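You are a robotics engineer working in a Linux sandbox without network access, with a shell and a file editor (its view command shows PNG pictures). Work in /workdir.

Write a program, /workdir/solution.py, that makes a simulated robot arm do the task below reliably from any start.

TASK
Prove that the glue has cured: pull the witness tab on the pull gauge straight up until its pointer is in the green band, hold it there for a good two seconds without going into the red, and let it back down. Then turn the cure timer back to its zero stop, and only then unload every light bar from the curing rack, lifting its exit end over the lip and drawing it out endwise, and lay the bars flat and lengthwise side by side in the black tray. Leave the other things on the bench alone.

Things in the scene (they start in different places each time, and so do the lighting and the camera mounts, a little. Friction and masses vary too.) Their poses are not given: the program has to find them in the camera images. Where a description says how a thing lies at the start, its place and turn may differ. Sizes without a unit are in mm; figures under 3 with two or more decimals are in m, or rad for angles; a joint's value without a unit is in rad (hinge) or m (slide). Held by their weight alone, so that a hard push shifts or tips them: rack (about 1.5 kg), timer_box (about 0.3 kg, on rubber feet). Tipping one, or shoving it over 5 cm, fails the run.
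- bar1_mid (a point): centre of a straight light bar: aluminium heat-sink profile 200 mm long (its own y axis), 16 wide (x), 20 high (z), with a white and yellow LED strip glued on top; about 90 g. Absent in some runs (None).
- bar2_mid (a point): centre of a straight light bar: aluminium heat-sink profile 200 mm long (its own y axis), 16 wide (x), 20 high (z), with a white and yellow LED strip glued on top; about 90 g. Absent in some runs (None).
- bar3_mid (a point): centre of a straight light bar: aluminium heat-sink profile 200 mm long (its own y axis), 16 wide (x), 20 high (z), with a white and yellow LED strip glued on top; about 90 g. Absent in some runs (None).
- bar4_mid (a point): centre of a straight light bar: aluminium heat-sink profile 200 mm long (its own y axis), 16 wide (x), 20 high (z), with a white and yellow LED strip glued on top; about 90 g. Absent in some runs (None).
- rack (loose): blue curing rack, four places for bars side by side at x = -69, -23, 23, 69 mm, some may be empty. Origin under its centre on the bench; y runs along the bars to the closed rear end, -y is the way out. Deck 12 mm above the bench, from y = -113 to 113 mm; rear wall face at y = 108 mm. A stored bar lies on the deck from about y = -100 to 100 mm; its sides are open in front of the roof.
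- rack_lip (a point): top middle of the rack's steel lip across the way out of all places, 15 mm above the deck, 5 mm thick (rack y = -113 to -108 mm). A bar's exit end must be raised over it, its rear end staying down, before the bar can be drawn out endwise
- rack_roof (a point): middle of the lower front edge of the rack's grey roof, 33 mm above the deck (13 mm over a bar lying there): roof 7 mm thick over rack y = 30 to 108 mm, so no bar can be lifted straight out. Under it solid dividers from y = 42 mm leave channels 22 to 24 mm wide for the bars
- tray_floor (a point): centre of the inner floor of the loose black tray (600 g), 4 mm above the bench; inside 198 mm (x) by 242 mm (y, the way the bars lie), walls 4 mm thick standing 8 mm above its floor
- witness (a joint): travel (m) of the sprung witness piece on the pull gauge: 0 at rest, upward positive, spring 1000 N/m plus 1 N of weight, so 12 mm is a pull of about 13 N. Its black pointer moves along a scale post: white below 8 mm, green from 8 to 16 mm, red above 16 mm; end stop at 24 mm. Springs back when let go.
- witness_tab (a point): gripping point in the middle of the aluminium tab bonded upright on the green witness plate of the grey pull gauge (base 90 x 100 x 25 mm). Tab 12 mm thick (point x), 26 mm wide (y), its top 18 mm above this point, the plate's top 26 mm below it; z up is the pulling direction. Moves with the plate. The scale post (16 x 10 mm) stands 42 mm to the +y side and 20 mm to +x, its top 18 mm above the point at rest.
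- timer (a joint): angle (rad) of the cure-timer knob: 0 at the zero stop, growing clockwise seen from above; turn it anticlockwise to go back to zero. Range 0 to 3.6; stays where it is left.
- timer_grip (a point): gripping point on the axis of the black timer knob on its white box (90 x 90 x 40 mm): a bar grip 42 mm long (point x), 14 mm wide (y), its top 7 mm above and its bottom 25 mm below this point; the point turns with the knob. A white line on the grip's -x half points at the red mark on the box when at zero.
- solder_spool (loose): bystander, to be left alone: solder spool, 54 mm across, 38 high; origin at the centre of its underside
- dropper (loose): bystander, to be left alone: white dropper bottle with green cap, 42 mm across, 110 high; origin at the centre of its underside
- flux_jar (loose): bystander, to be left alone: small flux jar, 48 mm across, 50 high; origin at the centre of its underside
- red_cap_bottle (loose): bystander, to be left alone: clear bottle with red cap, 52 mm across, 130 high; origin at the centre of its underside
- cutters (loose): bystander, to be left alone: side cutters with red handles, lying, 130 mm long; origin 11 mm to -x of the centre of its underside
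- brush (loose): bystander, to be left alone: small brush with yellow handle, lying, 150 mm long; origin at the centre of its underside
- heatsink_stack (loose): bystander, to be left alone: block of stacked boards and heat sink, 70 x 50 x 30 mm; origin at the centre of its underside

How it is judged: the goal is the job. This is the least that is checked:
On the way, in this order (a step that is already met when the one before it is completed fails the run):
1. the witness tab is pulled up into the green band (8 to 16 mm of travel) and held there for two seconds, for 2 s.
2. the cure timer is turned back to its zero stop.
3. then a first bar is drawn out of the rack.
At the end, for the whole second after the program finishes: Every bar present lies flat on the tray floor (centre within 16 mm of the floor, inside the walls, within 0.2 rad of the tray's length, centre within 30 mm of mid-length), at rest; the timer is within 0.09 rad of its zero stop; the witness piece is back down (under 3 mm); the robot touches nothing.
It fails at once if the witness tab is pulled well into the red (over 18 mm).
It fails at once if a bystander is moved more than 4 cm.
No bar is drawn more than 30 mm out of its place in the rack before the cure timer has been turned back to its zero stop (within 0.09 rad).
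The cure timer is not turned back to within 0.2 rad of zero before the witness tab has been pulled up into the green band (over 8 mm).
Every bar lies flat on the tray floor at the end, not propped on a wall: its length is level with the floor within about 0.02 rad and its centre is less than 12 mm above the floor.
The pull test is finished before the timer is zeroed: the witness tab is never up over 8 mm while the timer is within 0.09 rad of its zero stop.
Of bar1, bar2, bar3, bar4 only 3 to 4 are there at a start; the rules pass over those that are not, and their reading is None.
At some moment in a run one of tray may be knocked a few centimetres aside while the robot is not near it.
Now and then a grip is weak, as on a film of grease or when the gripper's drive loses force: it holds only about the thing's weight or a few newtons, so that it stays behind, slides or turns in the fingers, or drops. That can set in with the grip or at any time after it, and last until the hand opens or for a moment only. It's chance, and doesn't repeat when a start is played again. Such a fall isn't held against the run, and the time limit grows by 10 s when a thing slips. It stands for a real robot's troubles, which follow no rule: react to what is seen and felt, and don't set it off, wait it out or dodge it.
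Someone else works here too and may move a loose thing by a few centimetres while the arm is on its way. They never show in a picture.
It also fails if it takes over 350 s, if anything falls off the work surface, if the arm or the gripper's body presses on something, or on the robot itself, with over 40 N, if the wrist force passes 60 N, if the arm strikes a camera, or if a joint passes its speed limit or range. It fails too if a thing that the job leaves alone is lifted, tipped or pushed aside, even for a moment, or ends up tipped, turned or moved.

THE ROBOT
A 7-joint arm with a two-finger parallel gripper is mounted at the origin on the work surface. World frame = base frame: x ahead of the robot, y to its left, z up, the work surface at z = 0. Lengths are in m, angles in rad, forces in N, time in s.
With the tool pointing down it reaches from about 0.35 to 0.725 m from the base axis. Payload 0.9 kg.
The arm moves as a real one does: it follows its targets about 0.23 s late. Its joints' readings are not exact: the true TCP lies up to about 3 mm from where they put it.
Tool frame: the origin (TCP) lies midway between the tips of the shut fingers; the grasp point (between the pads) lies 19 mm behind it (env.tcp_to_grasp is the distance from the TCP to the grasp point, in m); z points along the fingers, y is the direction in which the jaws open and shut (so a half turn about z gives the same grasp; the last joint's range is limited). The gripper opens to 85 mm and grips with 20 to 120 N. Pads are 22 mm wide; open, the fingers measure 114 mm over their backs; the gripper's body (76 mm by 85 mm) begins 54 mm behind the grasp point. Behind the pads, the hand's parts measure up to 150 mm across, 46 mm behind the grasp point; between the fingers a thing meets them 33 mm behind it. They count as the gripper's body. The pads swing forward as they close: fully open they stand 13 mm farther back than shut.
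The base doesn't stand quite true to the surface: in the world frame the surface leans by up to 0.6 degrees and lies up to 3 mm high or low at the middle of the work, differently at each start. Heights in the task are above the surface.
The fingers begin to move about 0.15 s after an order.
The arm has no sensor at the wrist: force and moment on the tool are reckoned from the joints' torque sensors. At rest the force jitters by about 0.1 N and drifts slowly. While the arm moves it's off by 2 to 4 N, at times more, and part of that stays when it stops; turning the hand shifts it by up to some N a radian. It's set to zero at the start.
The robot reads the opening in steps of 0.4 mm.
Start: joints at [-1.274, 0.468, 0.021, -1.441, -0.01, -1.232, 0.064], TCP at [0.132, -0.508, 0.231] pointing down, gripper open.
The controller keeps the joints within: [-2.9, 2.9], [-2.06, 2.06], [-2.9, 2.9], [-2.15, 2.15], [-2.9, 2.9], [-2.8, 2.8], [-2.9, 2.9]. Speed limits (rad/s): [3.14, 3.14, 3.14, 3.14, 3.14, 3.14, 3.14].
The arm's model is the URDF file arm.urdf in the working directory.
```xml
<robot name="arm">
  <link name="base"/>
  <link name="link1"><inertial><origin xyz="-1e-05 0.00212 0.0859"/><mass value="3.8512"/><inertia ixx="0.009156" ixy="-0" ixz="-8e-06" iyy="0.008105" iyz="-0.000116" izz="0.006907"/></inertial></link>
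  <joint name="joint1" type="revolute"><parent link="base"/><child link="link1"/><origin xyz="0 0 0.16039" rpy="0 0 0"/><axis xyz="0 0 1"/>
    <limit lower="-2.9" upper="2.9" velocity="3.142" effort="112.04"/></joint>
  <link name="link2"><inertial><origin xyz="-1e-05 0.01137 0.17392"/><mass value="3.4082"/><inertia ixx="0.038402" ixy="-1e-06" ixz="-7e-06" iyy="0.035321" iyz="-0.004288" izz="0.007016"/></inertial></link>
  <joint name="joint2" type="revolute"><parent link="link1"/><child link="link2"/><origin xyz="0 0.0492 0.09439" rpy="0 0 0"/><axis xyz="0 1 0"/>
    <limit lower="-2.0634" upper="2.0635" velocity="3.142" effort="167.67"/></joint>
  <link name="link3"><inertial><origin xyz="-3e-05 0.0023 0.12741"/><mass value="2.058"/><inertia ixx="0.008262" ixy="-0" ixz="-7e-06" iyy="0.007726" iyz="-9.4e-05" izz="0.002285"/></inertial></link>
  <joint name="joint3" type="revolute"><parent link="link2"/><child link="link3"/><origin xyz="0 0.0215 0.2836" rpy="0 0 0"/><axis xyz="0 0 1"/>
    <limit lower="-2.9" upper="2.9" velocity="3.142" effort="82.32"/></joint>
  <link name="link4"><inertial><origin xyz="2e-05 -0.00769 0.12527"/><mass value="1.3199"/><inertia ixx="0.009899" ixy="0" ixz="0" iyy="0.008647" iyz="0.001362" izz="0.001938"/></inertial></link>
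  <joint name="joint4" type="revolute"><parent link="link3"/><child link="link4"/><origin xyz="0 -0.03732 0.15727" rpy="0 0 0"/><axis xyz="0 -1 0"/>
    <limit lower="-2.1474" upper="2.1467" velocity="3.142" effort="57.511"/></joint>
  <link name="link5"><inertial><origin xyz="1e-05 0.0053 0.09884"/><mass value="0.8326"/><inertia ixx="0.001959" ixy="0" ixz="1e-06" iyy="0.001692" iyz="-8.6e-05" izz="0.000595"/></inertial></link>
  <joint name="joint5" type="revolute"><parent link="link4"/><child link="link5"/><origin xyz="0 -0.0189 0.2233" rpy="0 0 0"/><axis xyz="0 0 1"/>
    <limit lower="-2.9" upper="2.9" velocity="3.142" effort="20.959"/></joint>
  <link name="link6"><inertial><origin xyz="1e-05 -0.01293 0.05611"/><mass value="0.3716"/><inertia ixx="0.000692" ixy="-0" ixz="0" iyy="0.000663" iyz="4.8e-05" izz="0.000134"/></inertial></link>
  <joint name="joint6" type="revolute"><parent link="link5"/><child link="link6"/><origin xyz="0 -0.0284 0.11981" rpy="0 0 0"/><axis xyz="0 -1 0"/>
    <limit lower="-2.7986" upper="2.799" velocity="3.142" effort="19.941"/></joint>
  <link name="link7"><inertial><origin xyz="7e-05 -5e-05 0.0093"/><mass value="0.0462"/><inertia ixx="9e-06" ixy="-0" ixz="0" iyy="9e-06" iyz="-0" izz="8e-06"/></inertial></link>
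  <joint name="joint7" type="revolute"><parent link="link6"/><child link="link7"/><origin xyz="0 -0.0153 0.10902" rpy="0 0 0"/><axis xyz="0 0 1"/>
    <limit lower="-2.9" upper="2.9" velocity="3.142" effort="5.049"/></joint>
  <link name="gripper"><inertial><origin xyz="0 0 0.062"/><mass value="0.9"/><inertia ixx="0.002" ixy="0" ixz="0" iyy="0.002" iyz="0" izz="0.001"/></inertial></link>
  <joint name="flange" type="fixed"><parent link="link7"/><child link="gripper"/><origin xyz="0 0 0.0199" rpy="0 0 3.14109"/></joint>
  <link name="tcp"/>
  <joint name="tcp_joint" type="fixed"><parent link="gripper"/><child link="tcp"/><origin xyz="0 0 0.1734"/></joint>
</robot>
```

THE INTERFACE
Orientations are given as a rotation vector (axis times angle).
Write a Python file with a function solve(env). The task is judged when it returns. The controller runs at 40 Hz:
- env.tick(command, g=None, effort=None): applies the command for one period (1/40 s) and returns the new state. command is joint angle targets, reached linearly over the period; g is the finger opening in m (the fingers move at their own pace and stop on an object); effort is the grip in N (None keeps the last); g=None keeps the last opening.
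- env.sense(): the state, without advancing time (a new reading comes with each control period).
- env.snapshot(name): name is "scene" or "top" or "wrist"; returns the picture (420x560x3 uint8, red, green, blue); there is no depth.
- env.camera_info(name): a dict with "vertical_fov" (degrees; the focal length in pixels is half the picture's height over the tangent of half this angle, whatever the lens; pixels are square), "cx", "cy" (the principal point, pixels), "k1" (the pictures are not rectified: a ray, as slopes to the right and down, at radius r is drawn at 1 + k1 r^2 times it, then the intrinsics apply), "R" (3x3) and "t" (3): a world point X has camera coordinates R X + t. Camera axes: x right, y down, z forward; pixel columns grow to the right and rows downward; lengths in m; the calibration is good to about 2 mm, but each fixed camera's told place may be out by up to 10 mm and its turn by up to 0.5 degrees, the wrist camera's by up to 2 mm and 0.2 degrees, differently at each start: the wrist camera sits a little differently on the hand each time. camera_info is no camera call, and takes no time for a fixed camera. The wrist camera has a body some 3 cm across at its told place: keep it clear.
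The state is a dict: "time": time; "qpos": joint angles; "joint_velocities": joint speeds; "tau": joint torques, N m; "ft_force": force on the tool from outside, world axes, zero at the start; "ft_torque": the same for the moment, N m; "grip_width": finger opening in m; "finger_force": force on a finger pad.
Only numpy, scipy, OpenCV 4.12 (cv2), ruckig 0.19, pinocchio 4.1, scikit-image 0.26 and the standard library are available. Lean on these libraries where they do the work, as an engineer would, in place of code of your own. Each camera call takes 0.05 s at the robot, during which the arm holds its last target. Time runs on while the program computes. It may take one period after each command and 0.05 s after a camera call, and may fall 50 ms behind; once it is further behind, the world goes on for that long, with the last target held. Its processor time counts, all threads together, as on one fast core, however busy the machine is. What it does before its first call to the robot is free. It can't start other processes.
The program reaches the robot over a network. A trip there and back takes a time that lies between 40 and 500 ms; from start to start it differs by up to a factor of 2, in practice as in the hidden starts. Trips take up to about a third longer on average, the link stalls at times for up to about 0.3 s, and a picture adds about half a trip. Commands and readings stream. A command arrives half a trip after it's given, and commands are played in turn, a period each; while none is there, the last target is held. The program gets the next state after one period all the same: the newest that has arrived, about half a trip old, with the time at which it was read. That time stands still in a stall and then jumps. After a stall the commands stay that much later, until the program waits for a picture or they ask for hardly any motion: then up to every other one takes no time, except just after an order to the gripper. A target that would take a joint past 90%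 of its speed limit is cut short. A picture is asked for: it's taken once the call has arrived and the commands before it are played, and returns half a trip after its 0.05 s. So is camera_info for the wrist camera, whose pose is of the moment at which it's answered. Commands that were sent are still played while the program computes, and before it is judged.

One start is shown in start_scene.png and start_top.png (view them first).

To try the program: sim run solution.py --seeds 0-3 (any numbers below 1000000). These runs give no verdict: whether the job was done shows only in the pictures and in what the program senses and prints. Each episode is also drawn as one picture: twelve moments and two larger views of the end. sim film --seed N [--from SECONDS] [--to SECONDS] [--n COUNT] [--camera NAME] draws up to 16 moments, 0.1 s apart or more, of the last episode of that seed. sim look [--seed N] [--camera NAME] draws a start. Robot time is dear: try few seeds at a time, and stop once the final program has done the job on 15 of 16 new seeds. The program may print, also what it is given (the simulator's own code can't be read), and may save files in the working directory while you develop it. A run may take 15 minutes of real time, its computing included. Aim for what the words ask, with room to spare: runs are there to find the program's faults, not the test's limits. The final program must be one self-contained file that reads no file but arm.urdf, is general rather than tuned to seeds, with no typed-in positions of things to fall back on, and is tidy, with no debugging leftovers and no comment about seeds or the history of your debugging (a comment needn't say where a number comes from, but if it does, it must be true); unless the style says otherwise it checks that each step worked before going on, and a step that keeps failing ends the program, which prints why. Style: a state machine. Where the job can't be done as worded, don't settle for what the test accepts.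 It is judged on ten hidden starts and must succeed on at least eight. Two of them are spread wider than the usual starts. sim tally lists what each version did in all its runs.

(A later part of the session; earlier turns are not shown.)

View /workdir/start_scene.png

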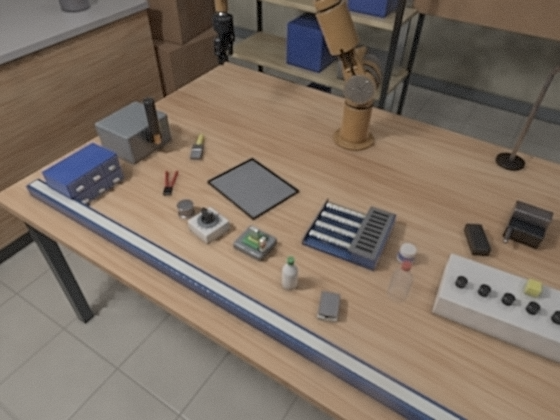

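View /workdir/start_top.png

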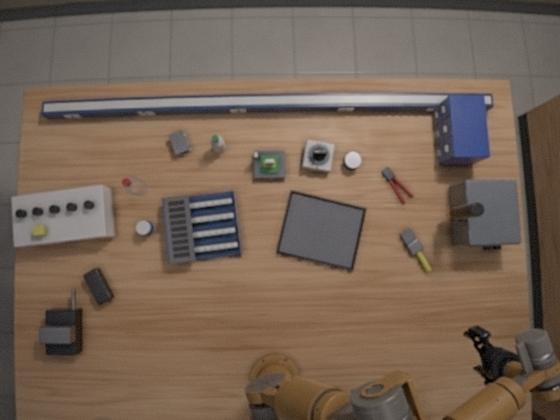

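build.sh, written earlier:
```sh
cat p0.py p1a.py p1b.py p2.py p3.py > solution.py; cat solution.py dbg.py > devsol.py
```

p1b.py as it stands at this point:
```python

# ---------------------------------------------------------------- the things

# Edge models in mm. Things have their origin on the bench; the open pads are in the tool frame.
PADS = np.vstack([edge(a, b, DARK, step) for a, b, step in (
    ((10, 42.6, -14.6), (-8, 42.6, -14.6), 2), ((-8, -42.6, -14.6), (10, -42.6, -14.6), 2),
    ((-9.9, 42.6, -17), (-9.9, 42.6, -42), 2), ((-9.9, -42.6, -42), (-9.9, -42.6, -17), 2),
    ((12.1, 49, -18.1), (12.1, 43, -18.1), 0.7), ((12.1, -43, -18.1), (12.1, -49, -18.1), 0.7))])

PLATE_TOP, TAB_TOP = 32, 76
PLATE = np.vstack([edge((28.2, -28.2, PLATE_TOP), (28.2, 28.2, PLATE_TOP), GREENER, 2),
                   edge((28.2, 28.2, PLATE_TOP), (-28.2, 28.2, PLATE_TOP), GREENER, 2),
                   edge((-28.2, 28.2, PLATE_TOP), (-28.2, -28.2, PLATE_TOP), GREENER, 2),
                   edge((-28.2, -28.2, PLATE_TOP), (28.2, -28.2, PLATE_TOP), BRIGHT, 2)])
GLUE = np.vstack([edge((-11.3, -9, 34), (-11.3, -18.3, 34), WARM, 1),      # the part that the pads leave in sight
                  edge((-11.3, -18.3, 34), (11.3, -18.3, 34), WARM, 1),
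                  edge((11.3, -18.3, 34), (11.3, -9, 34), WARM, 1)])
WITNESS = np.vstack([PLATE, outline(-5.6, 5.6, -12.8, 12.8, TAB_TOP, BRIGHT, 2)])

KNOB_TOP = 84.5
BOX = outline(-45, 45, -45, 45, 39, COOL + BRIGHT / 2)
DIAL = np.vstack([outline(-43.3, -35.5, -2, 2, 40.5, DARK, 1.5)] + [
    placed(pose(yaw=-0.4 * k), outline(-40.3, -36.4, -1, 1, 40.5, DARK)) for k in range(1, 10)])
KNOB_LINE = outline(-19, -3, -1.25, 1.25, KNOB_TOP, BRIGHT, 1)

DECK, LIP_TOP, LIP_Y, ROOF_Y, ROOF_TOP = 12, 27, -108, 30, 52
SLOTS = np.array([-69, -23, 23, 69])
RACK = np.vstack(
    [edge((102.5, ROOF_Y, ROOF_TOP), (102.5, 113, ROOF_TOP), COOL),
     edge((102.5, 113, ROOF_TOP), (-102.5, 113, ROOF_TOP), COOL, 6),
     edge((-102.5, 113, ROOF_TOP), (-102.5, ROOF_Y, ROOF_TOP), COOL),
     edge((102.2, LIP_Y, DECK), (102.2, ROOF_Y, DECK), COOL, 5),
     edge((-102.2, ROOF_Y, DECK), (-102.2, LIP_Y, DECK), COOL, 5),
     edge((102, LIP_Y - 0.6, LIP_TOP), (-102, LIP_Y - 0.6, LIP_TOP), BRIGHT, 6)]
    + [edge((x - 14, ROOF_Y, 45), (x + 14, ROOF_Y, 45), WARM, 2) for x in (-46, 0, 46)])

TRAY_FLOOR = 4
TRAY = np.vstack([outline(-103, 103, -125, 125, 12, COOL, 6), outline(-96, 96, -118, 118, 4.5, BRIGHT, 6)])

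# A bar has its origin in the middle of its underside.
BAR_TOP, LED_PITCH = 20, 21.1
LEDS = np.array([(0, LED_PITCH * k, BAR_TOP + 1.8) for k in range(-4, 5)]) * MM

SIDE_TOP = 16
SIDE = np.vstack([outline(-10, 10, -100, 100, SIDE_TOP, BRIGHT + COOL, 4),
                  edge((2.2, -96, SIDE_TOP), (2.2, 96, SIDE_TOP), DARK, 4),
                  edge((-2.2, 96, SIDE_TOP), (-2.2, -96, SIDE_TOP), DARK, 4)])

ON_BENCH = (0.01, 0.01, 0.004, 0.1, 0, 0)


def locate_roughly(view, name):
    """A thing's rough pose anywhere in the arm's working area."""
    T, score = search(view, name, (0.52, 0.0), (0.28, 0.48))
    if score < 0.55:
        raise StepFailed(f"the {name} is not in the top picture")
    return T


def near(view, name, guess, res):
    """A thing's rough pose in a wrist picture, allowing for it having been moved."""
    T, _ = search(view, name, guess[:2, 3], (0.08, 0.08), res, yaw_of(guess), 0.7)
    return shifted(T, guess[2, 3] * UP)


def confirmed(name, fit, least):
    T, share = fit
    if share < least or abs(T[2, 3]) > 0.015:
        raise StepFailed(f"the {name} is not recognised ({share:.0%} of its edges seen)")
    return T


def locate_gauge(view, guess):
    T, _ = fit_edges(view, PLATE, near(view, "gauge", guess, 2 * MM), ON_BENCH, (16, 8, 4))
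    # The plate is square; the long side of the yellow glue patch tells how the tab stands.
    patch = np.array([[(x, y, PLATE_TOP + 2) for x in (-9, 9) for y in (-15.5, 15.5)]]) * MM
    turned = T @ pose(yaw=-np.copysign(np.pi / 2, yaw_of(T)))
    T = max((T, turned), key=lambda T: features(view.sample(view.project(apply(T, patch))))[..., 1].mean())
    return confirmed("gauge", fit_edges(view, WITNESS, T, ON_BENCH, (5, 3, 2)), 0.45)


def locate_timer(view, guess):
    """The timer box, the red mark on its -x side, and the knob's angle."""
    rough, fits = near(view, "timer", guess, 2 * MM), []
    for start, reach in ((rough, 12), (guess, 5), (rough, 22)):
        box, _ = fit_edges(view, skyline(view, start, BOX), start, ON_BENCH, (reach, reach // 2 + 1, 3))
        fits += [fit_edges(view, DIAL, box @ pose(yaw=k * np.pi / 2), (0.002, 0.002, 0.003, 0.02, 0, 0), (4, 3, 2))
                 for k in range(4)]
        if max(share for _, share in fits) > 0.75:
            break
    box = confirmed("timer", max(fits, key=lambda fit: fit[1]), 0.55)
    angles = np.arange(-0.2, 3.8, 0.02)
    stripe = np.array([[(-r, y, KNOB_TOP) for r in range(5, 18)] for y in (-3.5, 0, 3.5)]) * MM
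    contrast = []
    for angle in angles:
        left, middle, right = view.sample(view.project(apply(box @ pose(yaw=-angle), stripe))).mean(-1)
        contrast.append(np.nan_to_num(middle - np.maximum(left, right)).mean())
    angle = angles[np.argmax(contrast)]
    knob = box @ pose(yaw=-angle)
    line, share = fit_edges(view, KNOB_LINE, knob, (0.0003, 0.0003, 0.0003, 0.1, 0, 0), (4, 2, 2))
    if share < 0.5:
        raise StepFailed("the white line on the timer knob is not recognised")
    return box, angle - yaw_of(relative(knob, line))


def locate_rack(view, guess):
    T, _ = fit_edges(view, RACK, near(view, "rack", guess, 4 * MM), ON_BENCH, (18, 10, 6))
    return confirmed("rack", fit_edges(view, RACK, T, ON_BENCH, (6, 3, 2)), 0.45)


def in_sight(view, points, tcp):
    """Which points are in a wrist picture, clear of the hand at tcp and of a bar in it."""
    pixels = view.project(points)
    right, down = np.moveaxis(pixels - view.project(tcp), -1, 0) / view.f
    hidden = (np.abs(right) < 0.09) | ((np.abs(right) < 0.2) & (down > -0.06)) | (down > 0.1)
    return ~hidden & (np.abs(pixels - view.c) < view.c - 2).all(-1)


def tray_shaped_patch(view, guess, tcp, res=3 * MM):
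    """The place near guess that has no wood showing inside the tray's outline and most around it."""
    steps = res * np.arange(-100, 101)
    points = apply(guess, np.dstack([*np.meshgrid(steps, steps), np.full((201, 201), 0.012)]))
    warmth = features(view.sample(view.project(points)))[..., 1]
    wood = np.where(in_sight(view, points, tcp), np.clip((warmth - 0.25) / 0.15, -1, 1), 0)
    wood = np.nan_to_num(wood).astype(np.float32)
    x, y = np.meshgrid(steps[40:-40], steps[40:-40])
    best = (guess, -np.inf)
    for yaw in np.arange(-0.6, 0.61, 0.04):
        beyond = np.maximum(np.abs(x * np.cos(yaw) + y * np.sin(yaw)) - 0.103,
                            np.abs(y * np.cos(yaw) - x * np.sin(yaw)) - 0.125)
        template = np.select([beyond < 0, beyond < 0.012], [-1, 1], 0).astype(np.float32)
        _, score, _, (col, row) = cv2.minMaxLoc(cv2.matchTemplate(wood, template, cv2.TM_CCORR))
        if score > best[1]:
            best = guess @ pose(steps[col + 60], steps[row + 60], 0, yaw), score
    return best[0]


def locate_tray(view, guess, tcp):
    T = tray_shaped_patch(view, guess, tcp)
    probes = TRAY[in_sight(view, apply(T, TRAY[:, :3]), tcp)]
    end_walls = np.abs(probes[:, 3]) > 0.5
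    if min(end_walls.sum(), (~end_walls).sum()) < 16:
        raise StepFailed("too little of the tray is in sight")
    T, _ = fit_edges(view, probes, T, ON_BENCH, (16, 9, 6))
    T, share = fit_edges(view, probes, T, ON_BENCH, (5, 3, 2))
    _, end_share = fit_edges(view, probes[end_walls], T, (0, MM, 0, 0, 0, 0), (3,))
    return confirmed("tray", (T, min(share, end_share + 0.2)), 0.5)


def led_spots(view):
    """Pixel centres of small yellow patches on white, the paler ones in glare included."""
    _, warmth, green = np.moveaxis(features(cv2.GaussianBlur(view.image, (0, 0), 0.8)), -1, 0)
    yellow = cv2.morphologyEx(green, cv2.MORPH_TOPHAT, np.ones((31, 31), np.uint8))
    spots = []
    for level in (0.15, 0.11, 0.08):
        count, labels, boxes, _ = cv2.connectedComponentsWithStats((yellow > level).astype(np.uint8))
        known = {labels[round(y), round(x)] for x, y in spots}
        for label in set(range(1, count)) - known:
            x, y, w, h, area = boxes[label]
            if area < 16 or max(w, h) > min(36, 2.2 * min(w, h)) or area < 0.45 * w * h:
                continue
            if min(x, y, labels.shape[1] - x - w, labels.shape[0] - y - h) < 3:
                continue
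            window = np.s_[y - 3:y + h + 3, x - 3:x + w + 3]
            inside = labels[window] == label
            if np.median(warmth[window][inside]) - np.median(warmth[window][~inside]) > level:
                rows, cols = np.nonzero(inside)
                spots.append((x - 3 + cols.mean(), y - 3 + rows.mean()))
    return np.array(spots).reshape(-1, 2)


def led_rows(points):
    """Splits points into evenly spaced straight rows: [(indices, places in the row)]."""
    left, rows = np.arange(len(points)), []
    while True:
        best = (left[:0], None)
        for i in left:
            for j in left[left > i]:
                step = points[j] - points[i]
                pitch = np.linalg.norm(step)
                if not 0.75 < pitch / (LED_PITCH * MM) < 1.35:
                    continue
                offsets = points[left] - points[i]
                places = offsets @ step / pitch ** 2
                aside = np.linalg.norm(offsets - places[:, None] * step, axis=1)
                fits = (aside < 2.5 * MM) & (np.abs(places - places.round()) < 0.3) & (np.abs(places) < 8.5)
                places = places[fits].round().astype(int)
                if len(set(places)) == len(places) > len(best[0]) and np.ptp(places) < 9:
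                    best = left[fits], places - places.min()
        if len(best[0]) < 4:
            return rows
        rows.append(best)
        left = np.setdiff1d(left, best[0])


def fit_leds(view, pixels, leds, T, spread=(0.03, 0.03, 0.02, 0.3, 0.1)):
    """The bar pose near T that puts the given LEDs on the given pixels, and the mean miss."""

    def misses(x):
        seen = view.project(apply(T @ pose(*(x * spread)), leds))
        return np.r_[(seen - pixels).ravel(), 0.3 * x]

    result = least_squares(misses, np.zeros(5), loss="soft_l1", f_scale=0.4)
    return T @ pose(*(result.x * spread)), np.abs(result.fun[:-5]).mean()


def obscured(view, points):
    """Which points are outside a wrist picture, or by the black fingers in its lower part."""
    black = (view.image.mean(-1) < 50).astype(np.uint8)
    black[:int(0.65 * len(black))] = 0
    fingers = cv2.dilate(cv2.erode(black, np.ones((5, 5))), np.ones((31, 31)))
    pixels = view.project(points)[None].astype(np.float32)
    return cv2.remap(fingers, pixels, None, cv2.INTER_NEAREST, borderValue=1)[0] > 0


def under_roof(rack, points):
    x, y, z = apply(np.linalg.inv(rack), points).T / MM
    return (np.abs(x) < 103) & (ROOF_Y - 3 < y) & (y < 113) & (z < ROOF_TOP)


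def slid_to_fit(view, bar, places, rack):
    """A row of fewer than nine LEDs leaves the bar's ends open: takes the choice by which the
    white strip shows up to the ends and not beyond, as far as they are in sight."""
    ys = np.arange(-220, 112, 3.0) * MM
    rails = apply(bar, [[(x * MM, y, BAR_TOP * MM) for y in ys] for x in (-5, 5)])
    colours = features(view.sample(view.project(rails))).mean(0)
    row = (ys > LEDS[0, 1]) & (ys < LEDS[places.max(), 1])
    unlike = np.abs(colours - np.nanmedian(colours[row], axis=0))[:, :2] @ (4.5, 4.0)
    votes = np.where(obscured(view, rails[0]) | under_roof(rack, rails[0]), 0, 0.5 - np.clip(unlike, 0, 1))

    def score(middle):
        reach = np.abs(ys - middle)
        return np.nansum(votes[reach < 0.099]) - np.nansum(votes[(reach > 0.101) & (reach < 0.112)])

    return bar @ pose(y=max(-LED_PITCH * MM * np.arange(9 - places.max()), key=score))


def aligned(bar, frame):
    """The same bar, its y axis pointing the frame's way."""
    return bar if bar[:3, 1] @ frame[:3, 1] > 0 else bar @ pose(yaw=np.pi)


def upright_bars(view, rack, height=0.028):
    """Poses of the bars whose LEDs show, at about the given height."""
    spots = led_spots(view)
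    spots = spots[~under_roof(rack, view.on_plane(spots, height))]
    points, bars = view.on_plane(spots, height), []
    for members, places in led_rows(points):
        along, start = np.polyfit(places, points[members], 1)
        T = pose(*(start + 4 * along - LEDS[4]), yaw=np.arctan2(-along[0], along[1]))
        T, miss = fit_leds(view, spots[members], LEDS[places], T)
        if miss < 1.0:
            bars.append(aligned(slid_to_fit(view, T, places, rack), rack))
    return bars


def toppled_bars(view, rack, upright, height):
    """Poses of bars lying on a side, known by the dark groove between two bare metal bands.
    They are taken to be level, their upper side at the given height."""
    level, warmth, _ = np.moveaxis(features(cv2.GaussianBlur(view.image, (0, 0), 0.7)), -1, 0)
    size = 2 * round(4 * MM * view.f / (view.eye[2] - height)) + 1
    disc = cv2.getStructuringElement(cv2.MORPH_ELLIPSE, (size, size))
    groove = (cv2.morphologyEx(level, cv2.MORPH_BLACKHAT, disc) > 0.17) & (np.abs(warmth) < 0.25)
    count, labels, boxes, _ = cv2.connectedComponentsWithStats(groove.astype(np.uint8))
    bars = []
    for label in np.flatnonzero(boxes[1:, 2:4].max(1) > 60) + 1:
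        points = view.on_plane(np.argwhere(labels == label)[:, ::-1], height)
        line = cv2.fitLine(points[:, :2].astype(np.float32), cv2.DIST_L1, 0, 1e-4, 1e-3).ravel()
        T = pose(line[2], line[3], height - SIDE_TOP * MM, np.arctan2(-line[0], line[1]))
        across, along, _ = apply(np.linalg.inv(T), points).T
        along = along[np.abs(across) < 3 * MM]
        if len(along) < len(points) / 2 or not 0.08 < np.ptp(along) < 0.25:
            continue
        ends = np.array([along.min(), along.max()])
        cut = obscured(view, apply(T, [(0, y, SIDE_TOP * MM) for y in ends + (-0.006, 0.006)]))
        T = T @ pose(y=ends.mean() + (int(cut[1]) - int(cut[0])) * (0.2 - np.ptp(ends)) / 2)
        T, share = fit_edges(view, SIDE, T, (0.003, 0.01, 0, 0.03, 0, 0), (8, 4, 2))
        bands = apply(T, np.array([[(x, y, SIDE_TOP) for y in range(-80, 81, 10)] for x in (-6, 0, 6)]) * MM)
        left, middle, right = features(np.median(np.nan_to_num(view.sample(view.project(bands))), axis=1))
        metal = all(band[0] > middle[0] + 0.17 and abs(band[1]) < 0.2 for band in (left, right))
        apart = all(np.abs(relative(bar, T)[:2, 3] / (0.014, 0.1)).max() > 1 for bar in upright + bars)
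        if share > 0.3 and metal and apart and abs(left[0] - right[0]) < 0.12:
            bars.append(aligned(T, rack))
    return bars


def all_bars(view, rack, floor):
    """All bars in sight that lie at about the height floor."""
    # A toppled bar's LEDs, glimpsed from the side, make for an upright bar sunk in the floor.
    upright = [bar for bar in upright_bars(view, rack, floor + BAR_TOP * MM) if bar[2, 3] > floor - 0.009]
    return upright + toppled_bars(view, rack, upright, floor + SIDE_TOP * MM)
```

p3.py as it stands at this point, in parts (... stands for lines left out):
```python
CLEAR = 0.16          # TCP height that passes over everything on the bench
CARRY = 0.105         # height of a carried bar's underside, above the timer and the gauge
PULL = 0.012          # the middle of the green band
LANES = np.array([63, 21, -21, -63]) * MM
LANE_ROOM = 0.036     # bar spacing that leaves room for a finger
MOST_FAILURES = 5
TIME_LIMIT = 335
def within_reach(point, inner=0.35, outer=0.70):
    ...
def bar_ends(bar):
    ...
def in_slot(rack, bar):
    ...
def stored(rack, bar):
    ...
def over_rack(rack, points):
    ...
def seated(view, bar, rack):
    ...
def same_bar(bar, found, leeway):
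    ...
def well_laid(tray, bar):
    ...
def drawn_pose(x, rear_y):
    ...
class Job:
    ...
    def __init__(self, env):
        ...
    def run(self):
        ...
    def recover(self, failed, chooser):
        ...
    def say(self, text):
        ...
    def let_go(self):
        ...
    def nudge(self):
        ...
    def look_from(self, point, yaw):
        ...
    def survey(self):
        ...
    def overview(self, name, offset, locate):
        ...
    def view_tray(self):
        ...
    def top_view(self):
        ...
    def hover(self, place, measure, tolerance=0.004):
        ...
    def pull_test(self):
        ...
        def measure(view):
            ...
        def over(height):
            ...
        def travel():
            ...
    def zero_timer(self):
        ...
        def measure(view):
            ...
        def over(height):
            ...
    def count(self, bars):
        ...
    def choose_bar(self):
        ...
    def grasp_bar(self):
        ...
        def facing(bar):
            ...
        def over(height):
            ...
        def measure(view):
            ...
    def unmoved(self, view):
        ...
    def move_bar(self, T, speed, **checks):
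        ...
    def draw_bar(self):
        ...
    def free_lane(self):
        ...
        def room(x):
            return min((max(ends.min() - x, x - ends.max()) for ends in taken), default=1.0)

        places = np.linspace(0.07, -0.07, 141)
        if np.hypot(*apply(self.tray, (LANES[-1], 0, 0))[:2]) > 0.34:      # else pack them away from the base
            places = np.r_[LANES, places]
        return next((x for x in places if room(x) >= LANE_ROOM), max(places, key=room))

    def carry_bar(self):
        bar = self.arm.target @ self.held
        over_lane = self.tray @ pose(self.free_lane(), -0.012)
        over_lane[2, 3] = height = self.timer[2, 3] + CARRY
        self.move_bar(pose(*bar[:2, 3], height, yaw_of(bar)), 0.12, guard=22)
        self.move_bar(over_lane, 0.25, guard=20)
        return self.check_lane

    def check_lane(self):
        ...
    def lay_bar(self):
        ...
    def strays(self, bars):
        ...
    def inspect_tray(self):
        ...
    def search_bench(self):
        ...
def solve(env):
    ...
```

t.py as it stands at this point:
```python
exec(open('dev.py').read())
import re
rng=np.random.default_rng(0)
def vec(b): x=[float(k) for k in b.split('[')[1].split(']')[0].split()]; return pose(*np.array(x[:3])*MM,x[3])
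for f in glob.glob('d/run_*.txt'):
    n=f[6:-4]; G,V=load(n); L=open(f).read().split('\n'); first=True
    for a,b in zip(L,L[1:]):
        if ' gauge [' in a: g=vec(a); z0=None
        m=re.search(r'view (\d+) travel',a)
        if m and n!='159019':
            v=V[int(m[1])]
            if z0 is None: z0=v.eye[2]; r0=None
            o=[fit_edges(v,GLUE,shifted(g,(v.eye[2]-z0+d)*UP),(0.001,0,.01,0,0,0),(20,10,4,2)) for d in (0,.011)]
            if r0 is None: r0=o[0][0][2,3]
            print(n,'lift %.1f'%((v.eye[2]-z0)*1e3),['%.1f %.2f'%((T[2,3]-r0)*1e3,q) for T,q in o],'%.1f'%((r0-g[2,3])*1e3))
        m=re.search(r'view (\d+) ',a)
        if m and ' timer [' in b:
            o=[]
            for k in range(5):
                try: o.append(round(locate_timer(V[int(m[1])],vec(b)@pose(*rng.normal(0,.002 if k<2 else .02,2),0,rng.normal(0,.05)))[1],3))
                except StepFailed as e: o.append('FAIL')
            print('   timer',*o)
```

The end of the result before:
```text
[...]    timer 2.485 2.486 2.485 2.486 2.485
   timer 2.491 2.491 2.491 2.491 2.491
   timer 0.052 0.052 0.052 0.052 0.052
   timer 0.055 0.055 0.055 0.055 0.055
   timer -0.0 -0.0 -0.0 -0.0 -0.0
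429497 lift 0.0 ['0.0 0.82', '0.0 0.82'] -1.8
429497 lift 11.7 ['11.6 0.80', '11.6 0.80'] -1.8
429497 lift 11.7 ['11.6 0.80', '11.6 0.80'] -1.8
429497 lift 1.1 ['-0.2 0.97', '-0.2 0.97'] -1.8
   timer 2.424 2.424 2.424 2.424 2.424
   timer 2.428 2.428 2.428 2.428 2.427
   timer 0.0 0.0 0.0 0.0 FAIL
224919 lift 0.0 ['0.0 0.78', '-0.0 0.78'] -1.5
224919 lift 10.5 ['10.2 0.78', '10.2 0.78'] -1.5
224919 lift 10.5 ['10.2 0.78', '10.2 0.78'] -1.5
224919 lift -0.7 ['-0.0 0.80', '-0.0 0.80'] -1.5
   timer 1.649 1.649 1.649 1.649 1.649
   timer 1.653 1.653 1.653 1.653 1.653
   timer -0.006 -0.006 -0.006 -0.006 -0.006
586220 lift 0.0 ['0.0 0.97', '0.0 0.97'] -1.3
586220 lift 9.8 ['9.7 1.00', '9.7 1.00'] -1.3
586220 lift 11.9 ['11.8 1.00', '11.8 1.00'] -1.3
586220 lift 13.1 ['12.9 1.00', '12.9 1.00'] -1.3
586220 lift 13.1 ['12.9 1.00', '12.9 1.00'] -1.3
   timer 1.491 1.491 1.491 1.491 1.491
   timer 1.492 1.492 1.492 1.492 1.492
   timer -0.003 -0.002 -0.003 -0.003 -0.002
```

```bash
cd /workdir; sh build.sh; awk 'length>120' solution.py; time sim run solution.py --seeds 2000-2007
```

```text
seed 2000: ran (96.47 s, 2.04 s of it while the program computed)
  peaks (forces smoothed over 0.04 s; joint_speed as a share of its limit): {'wrist_N': 16.1, 'joint_speed': 0.53}; upsets: ['tray was moved 18 mm at 2.4 s', 'tray knocked at 23.1 s']
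  printed:
      17.3 s  witness held at 11.0 mm, 15.8 N
      26.5 s  turning the timer back from 1.26 rad
      31.2 s  timer at 0.019 rad
      47.2 s  check_lane failed: the tray has moved
      51.9 s  bar 1 of 3 is put down
      70.7 s  bar 2 of 3 is put down
      89.8 s  bar 3 of 3 is put down
      95.0 s  3 of 3 bars lie well in the tray
      95.0 s  job done
seed 2001: ran (115.98 s, 2.12 s of it while the program computed)
  peaks (forces smoothed over 0.04 s; joint_speed as a share of its limit): {'wrist_N': 15.43, 'joint_speed': 0.53}
  printed:
      17.3 s  witness held at 10.8 mm, 15.1 N
      26.9 s  turning the timer back from 1.91 rad
      32.6 s  timer at 0.008 rad
      51.6 s  bar 1 of 4 is put down
      70.3 s  bar 2 of 4 is put down
      89.3 s  bar 3 of 4 is put down
     109.1 s  bar 4 of 4 is put down
     114.4 s  4 of 4 bars lie well in the tray
     114.4 s  job done
seed 2002: ran (115.07 s, 2.46 s of it while the program computed)
  peaks (forces smoothed over 0.04 s; joint_speed as a share of its limit): {'wrist_N': 16.64, 'joint_speed': 0.54}
  printed:
      17.5 s  witness held at 10.9 mm, 17.2 N
      26.9 s  turning the timer back from 1.95 rad
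      32.8 s  timer at 0.005 rad
      51.5 s  bar 1 of 4 is put down
      70.4 s  bar 2 of 4 is put down
      89.7 s  bar 3 of 4 is put down
     108.5 s  bar 4 of 4 is put down
     113.5 s  4 of 4 bars lie well in the tray
     113.5 s  job done
seed 2003: ran (104.17 s, 2.12 s of it while the program computed)
  peaks (forces smoothed over 0.04 s; joint_speed as a share of its limit): {'wrist_N': 15.62, 'joint_speed': 0.53}
  printed:
      18.0 s  witness held at 12.1 mm, 20.2 N
      27.6 s  turning the timer back from 2.03 rad
      33.5 s  timer at 0.006 rad
      38.3 s  grasp_bar failed: the bar is not where it was seen
      57.4 s  bar 1 of 3 is put down
      77.5 s  bar 2 of 3 is put down
      97.3 s  bar 3 of 3 is put down
     102.6 s  3 of 3 bars lie well in the tray
     102.6 s  job done
seed 2004: ran (138.98 s, 2.4 s of it while the program computed)
  peaks (forces smoothed over 0.04 s; joint_speed as a share of its limit): {'wrist_N': 18.74, 'joint_speed': 0.53}; upsets: ['tray was moved 35 mm at 3.0 s', 'tray knocked at 52.6 s']
  printed:
      22.7 s  witness held at 12.2 mm, 18.7 N
      33.2 s  turning the timer back from 2.47 rad
      40.0 s  timer at 0.000 rad
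      60.3 s  bar 1 of 4 is put down
      80.3 s  bar 2 of 4 is put down
     100.8 s  bar 3 of 4 is put down
     111.2 s  draw_bar failed: the bar's end did not come up with the hand
     131.7 s  bar 4 of 4 is put down
     137.4 s  4 of 4 bars lie well in the tray
     137.4 s  job done
seed 2005: ran (124.18 s, 2.11 s of it while the program computed)
  peaks (forces smoothed over 0.04 s; joint_speed as a share of its limit): {'wrist_N': 17.43, 'joint_speed': 0.53}; upsets: ['tray knocked at 43.1 s', 'tray was moved 27 mm at 54.2 s']
  printed:
      21.5 s  witness held at 12.3 mm, 17.3 N
      31.8 s  turning the timer back from 2.48 rad
      38.6 s  timer at -0.005 rad
      58.5 s  bar 1 of 4 is put down
      78.1 s  bar 2 of 4 is put down
      97.9 s  bar 3 of 4 is put down
     117.7 s  bar 4 of 4 is put down
     122.6 s  4 of 4 bars lie well in the tray
     122.6 s  job done
seed 2006: ran (106.74 s, 1.89 s of it while the program computed)
  peaks (forces smoothed over 0.04 s; joint_speed as a share of its limit): {'wrist_N': 17.2, 'joint_speed': 0.53}; upsets: ['tray was moved 24 mm at 2.7 s', 'tray knocked at 22.6 s']
  printed:
      20.8 s  witness held at 12.6 mm, 17.2 N
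      30.4 s  turning the timer back from 1.30 rad
      35.3 s  timer at 0.001 rad
      54.7 s  check_lane failed: too little of the tray is in sight
      61.0 s  bar 1 of 3 is put down
      80.5 s  bar 2 of 3 is put down
     100.1 s  bar 3 of 3 is put down
     105.2 s  3 of 3 bars lie well in the tray
     105.2 s  job done
seed 2007: ran (125.47 s, 2.41 s of it while the program computed)
  peaks (forces smoothed over 0.04 s; joint_speed as a share of its limit): {'wrist_N': 17.48, 'joint_speed': 0.53}; upsets: ['tray was moved 34 mm at 35.3 s', 'tray knocked at 39.1 s']
  printed:
      20.8 s  witness held at 12.2 mm, 16.9 N
      30.4 s  turning the timer back from 1.82 rad
      36.3 s  timer at -0.007 rad
      55.1 s  check_lane failed: the tray is not recognised (20% of its edges seen)
      61.3 s  bar 1 of 4 is put down
      80.2 s  bar 2 of 4 is put down
      99.5 s  bar 3 of 4 is put down
     118.9 s  bar 4 of 4 is put down
     123.9 s  4 of 4 bars lie well in the tray
     123.9 s  job done
seed 2000 drawn, picture: /workdir/pics/film_61_2000.png
seed 2001 drawn, picture: /workdir/pics/film_61_2001.png
seed 2002 drawn, picture: /workdir/pics/film_61_2002.png
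seed 2003 drawn, picture: /workdir/pics/film_61_2003.png
seed 2004 drawn, picture: /workdir/pics/film_61_2004.png
seed 2005 drawn, picture: /workdir/pics/film_61_2005.png
seed 2006 drawn, picture: /workdir/pics/film_61_2006.png
seed 2007 drawn, picture: /workdir/pics/film_61_2007.png
8 run

real	7m45.765s
user	0m0.055s
sys	0m0.008s
```

```bash
cd /workdir; cat > ends.py <<'E'
import cv2,sys,glob,numpy as np,os
ims=[]
for s in sys.argv[1:]:
    im=cv2.imread(max(glob.glob(f'pics/film_*_{s}.png'),key=os.path.getmtime))[675:]; cv2.putText(im,s,(500,30),0,1,(0,255,255),2); ims.append(im)
cv2.imwrite('m.png',np.vstack([np.hstack(ims[i:i+2]) for i in range(0,len(ims),2)]))
E
python ends.py $(seq 2000 2007); sim film --seed 2003 --from 35 --to 43 --n 12 --camera wrist
```

View /workdir/m.png

```text
picture: /workdir/pics/part_0_2003.png
```

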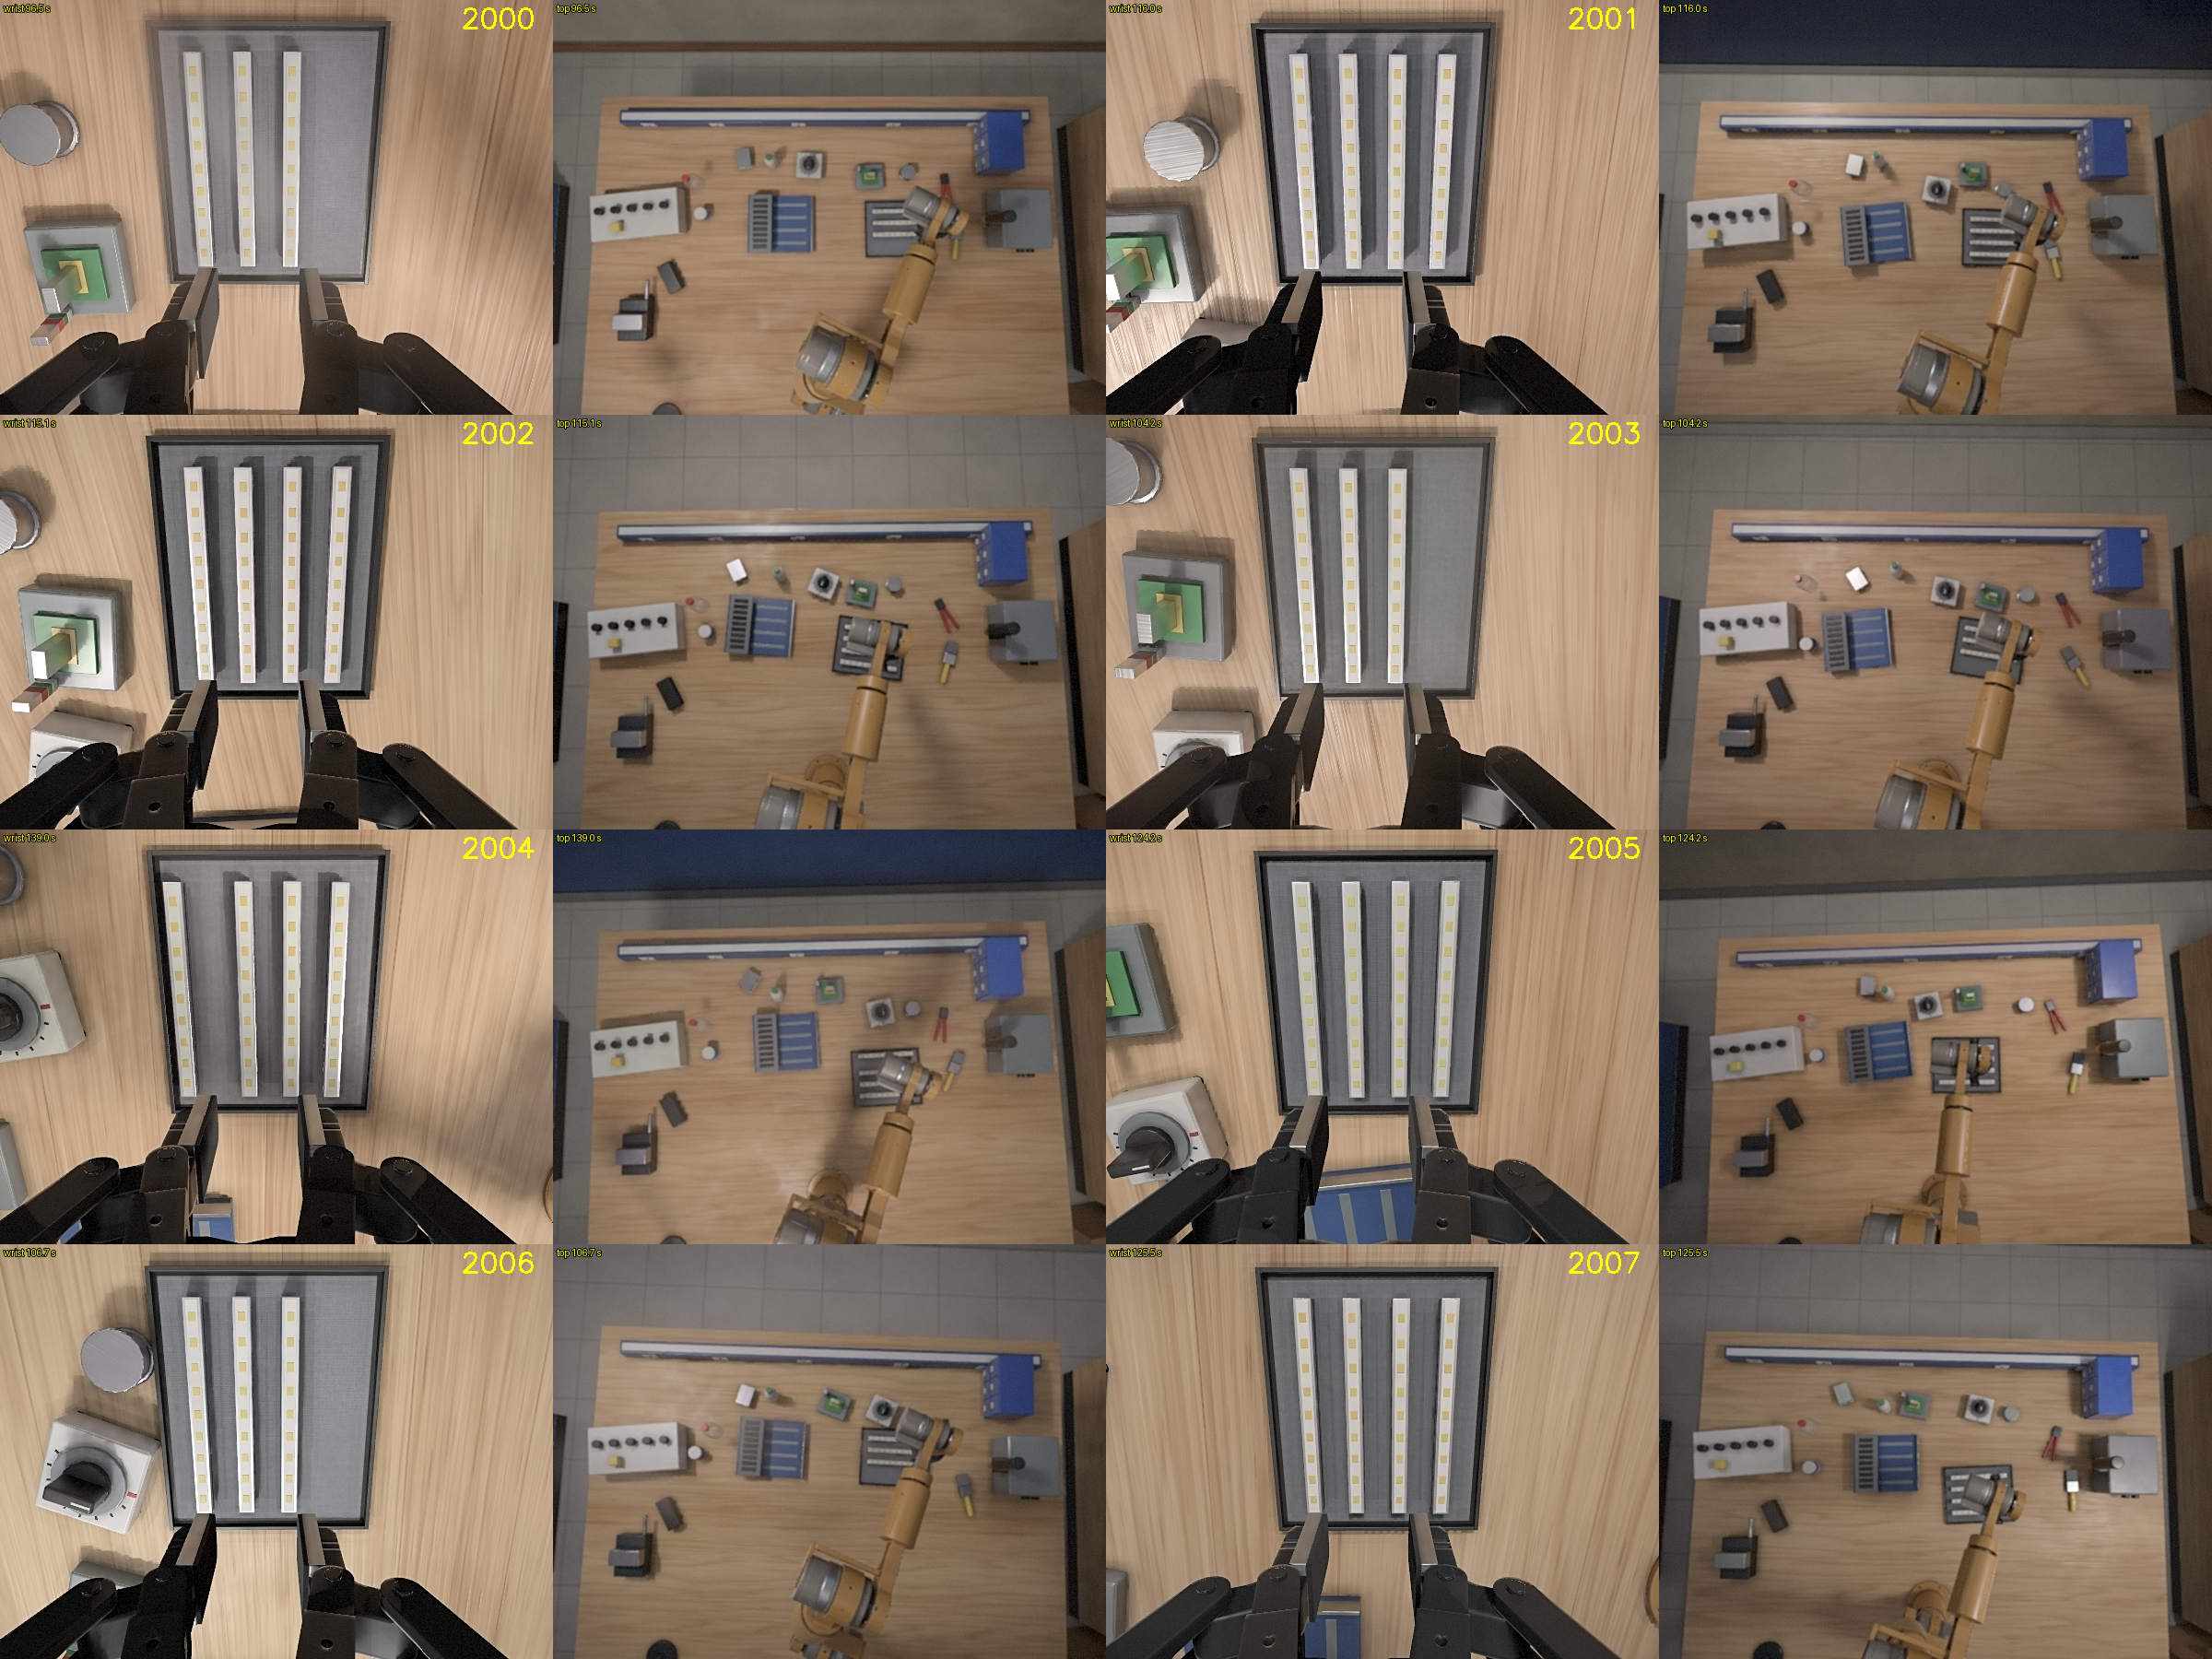

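```bash
cd /workdir; sim film --seed 2004 --from 51 --to 62 --n 12 --camera wrist
```

View /workdir/pics/part_0_2003.png

```text
picture: /workdir/pics/part_1_2004.png
```

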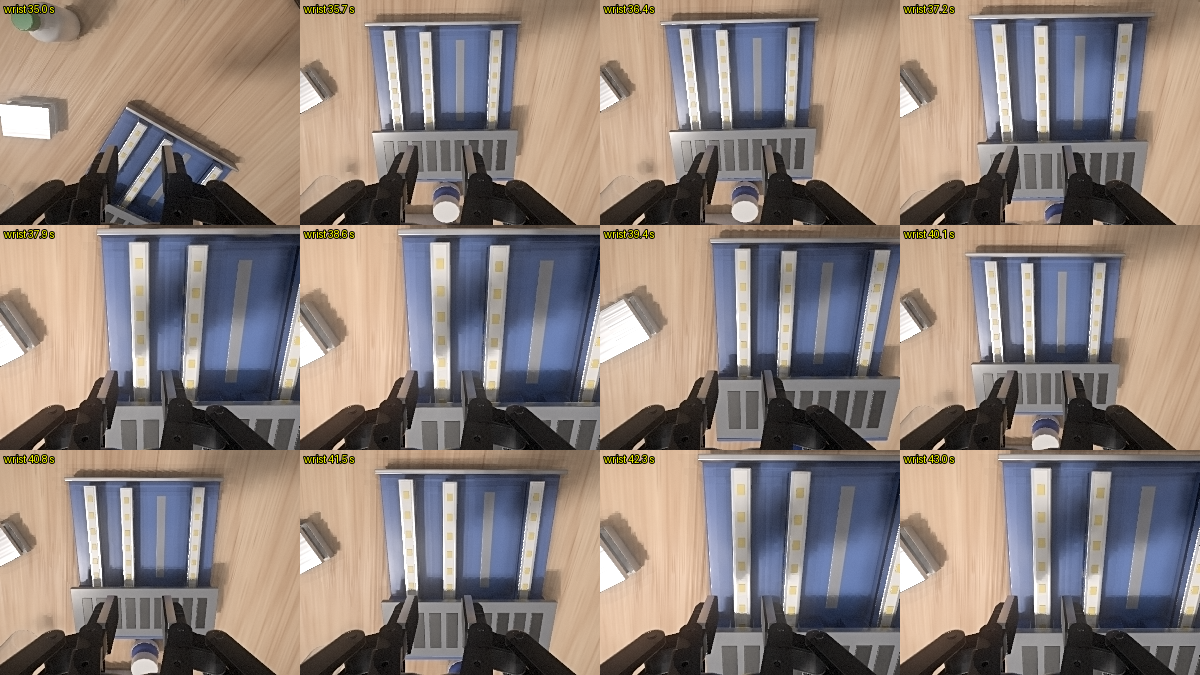

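View /workdir/pics/part_1_2004.png

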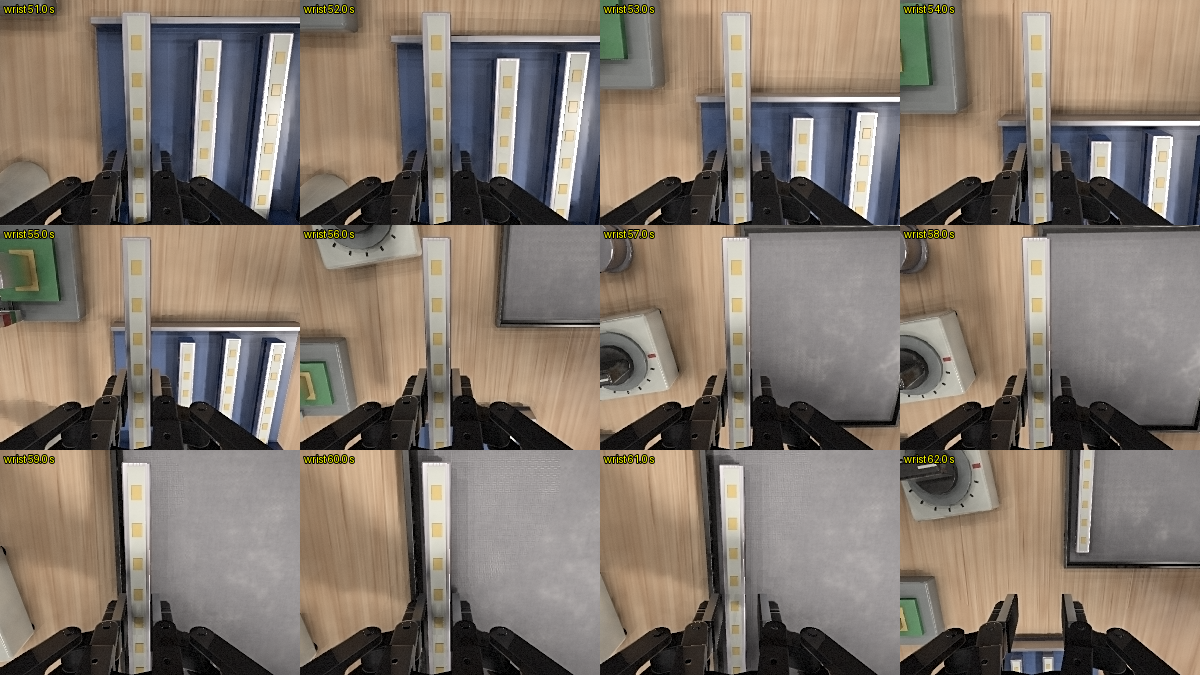

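```bash
cd /workdir; cp p1b.py p1b_old.txt; python - <<'E'
s=open('p1b.py').read()
def rep(a,b):
    global s
    assert s.count(a)==1,(a,s.count(a)); s=s.replace(a,b)
rep('''    T, share = fit_edges(view, probes, T, ON_BENCH, (5, 3, 2))
    _, end_share = fit_edges(view, probes[end_walls], T, (0, MM, 0, 0, 0, 0), (3,))
    return confirmed("tray", (T, min(share, end_share + 0.2)), 0.5)
''','''    T, _ = fit_edges(view, probes, T, ON_BENCH, (5, 3, 2))
    # The end walls and the long walls each fix one direction only, so both must fit.
    shares = [fit_edges(view, probes[walls], T, (MM, MM, 0, 0, 0, 0), (3,))[1] for walls in (end_walls, ~end_walls)]
    return confirmed("tray", (T, min(shares)), 0.45)
''')
rep('''    def score(middle):
        reach = np.abs(ys - middle)
        return np.nansum(votes[reach < 0.099]) - np.nansum(votes[(reach > 0.101) & (reach < 0.112)])
''','''    x, y, z = apply(relative(rack, bar), np.outer(ys, (0, 1, 0))).T / MM
    in_lip = (np.abs(x) < 100) & (np.abs(y - LIP_Y + 4) < 3) & (z < LIP_TOP - 7)

    def score(middle):
        reach = np.abs(ys - middle)
        return (not in_lip[reach < 0.099].any(),
                np.nansum(votes[reach < 0.099]) - np.nansum(votes[(reach > 0.101) & (reach < 0.112)]))
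''')
rep('''    white strip shows up to the ends and not beyond, as far as they are in sight."""''','''    white strip shows up to the ends and not beyond, and which does not pierce the rack's lip."""''')
open('p1b.py','w').write(s)
s=open('p3.py').read()
rep("over_lane = self.tray @ pose(self.free_lane(), -0.012)","over_lane = self.tray @ pose(self.free_lane() if self.laid else 0.0, -0.012)")
rep("    def carry_bar(self):\n",'''    def carry_bar(self):
        """Takes the bar over its lane; over the middle of an empty tray, for the better view."""
''')
open('p3.py','w').write(s)
E
sh build.sh; (cat devsol.py; echo "
def solve(env):
    j=Job(env); j.survey(); a=j.arm; a.open(.032,False); a.swing(hand(within_reach(np.r_[j.tray[:2,3],.2]),-1.57))
    v=j.overview('rack',(0,-.015,.18),locate_rack); B=upright_bars(v,j.rack)
    for x in (69,23,-23,-69):
        a.line(j.rack@hand((x*MM,-.004,.067),-np.pi/2)); upright_bars(a.look(),j.rack)
    name=f'd/rk_{np.random.default_rng().integers(1e6)}'; pickle.dump((LOG['views'],j.rack),open(name+'.pkl','wb')); print(name)
") > devshort.py; sim run devshort.py --seeds 2003,1000,2001,21 | grep d/
cat > t.py <<'E'
exec(open('dev.py').read())
import re
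new=slid_to_fit
s=open('p1b_old.txt').read(); exec(s[s.index('def slid_to_fit'):s.index('def aligned')]); old=slid_to_fit
rng=np.random.default_rng(0)
for f in glob.glob('d/rk_*'):
    vs,R=pickle.load(open(f,'rb'))
    for v in vs:
        o=[]
        for slid_to_fit in (old,new):
            o.append(sorted(tuple(p6(relative(R,b))[:3].round().astype(int).tolist()) for b in upright_bars(View(*v[:3]),R)))
        print(f,o[1],'' if o[0]==o[1] else ('OLD',o[0]))
def tcp(v): return apply(v.frame@np.linalg.inv(pose(.0821,.00656,-.1427,1.57,-.322)),(0,0,0))
def vec(b): x=[float(k) for k in b.split('[')[1].split(']')[0].split()]; return pose(*np.array(x[:3])*MM,x[3])
_c=confirmed
def confirmed(n,f,l): print('%.2f'%f[1],end=' '); return _c(n,f,l)
for f in glob.glob('d/run_*.txt'):
    n=f[6:-4]; G,V=load(n); L=open(f).read().split('\n')
    for a,b in zip(L,L[1:]):
        m=re.search(r'view (\d+) ',a)
        if m and ' tray [' in b:
            try: locate_tray(V[int(m[1])],vec(b),tcp(V[int(m[1])]))
            except StepFailed as e: print('FAIL',n,m[1],end=' ')
print()
G,V=load(381951); L=open('d/run_381951.txt').read().split('\n'); R=vec([l for l in L if ' rack [' in l][0])
for i in (6,7,14,15): print(i,[p6(relative(R,b))[:3].round() for b in upright_bars(V[i],R)])
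G,V=load(790703); R=pose(.4363,.2416,-.0043,.015)
for i in (6,7,20,21): print(i,[p6(relative(R,b))[:3].round() for b in upright_bars(V[i],R)])
E
python t.py
```

```text
    d/rk_694603
    d/rk_783839
    d/rk_793222
    d/rk_711389
d/rk_694603.pkl [(-69, -1, 12), (23, 0, 12), (69, -3, 13)] 
d/rk_694603.pkl [(23, -1, 12), (69, -3, 13)] 
d/rk_694603.pkl [(-70, -2, 12), (23, -1, 13), (69, -4, 13)] 
d/rk_694603.pkl [(-70, -2, 12), (23, -2, 13), (69, -4, 13)] 
d/rk_694603.pkl [(-69, -2, 12), (23, -2, 13)] 
d/rk_783839.pkl [(-24, 2, 11), (23, -1, 12), (69, -2, 12)] 
d/rk_783839.pkl [(-24, 1, 12), (23, -1, 12), (69, -2, 12)] 
d/rk_783839.pkl [(-24, 1, 12), (23, -1, 13), (69, -3, 13)] 
d/rk_783839.pkl [(-23, 1, 12), (23, -2, 13), (69, -3, 13)] 
d/rk_783839.pkl [(-23, 0, 12), (23, -2, 13)] 
d/rk_793222.pkl [(-69, 2, 12), (-23, 2, 11), (23, -2, 12), (69, -1, 12)] 
d/rk_793222.pkl [(-23, 2, 12), (23, -3, 12), (69, -2, 12)] 
d/rk_793222.pkl [(-69, 1, 12), (-23, 1, 13), (23, -4, 13), (69, -3, 13)] 
d/rk_793222.pkl [(-69, 1, 13), (-23, 1, 13), (23, -4, 13), (69, -3, 13)] 
d/rk_793222.pkl [(-69, 0, 13), (-23, 0, 13), (23, -5, 13)] 
d/rk_711389.pkl [(-69, 4, 13), (-22, 0, 12), (24, 3, 13), (70, 2, 12)] 
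d/rk_711389.pkl [(-22, -1, 12), (24, 1, 12), (70, 1, 12)] 
d/rk_711389.pkl [(-68, 2, 13), (-22, -1, 13), (24, 1, 12), (70, 0, 12)] 
d/rk_711389.pkl [(-68, 2, 13), (-22, -1, 13), (24, -1, 12), (70, 0, 13)] 
d/rk_711389.pkl [(-68, 1, 13), (-22, -2, 13), (24, 0, 13)] 
0.87 0.58 0.79 0.85 0.63 0.57 0.56 0.38 FAIL 748426 15 0.94 0.92 0.81 0.87 0.76 0.81 0.67 0.94 0.54 0.94 0.99 1.00 1.00 0.85 0.90 0.94 0.96 0.95 1.00 0.83 0.53 0.83 0.64 0.88 0.89 0.96 0.89 0.92 0.86 0.68 0.81 
6 [array([  37., -206.,   14.])]
7 [array([  35., -207.,   12.])]
14 [array([ 23., -61.,  22.]), array([-23.,   1.,  13.]), array([-69.,   1.,  12.])]
15 [array([ 23., -62.,  22.]), array([-69.,  -3.,  12.]), array([-23.,   0.,  12.])]
6 [array([  70., -188.,   21.]), array([-22.,  -1.,  14.]), array([24.,  4., 10.])]
7 [array([  69., -189.,   21.])]
20 [array([  58., -191.,   22.]), array([  26., -401.,    4.])]
21 [array([  58., -191.,   20.])]
```

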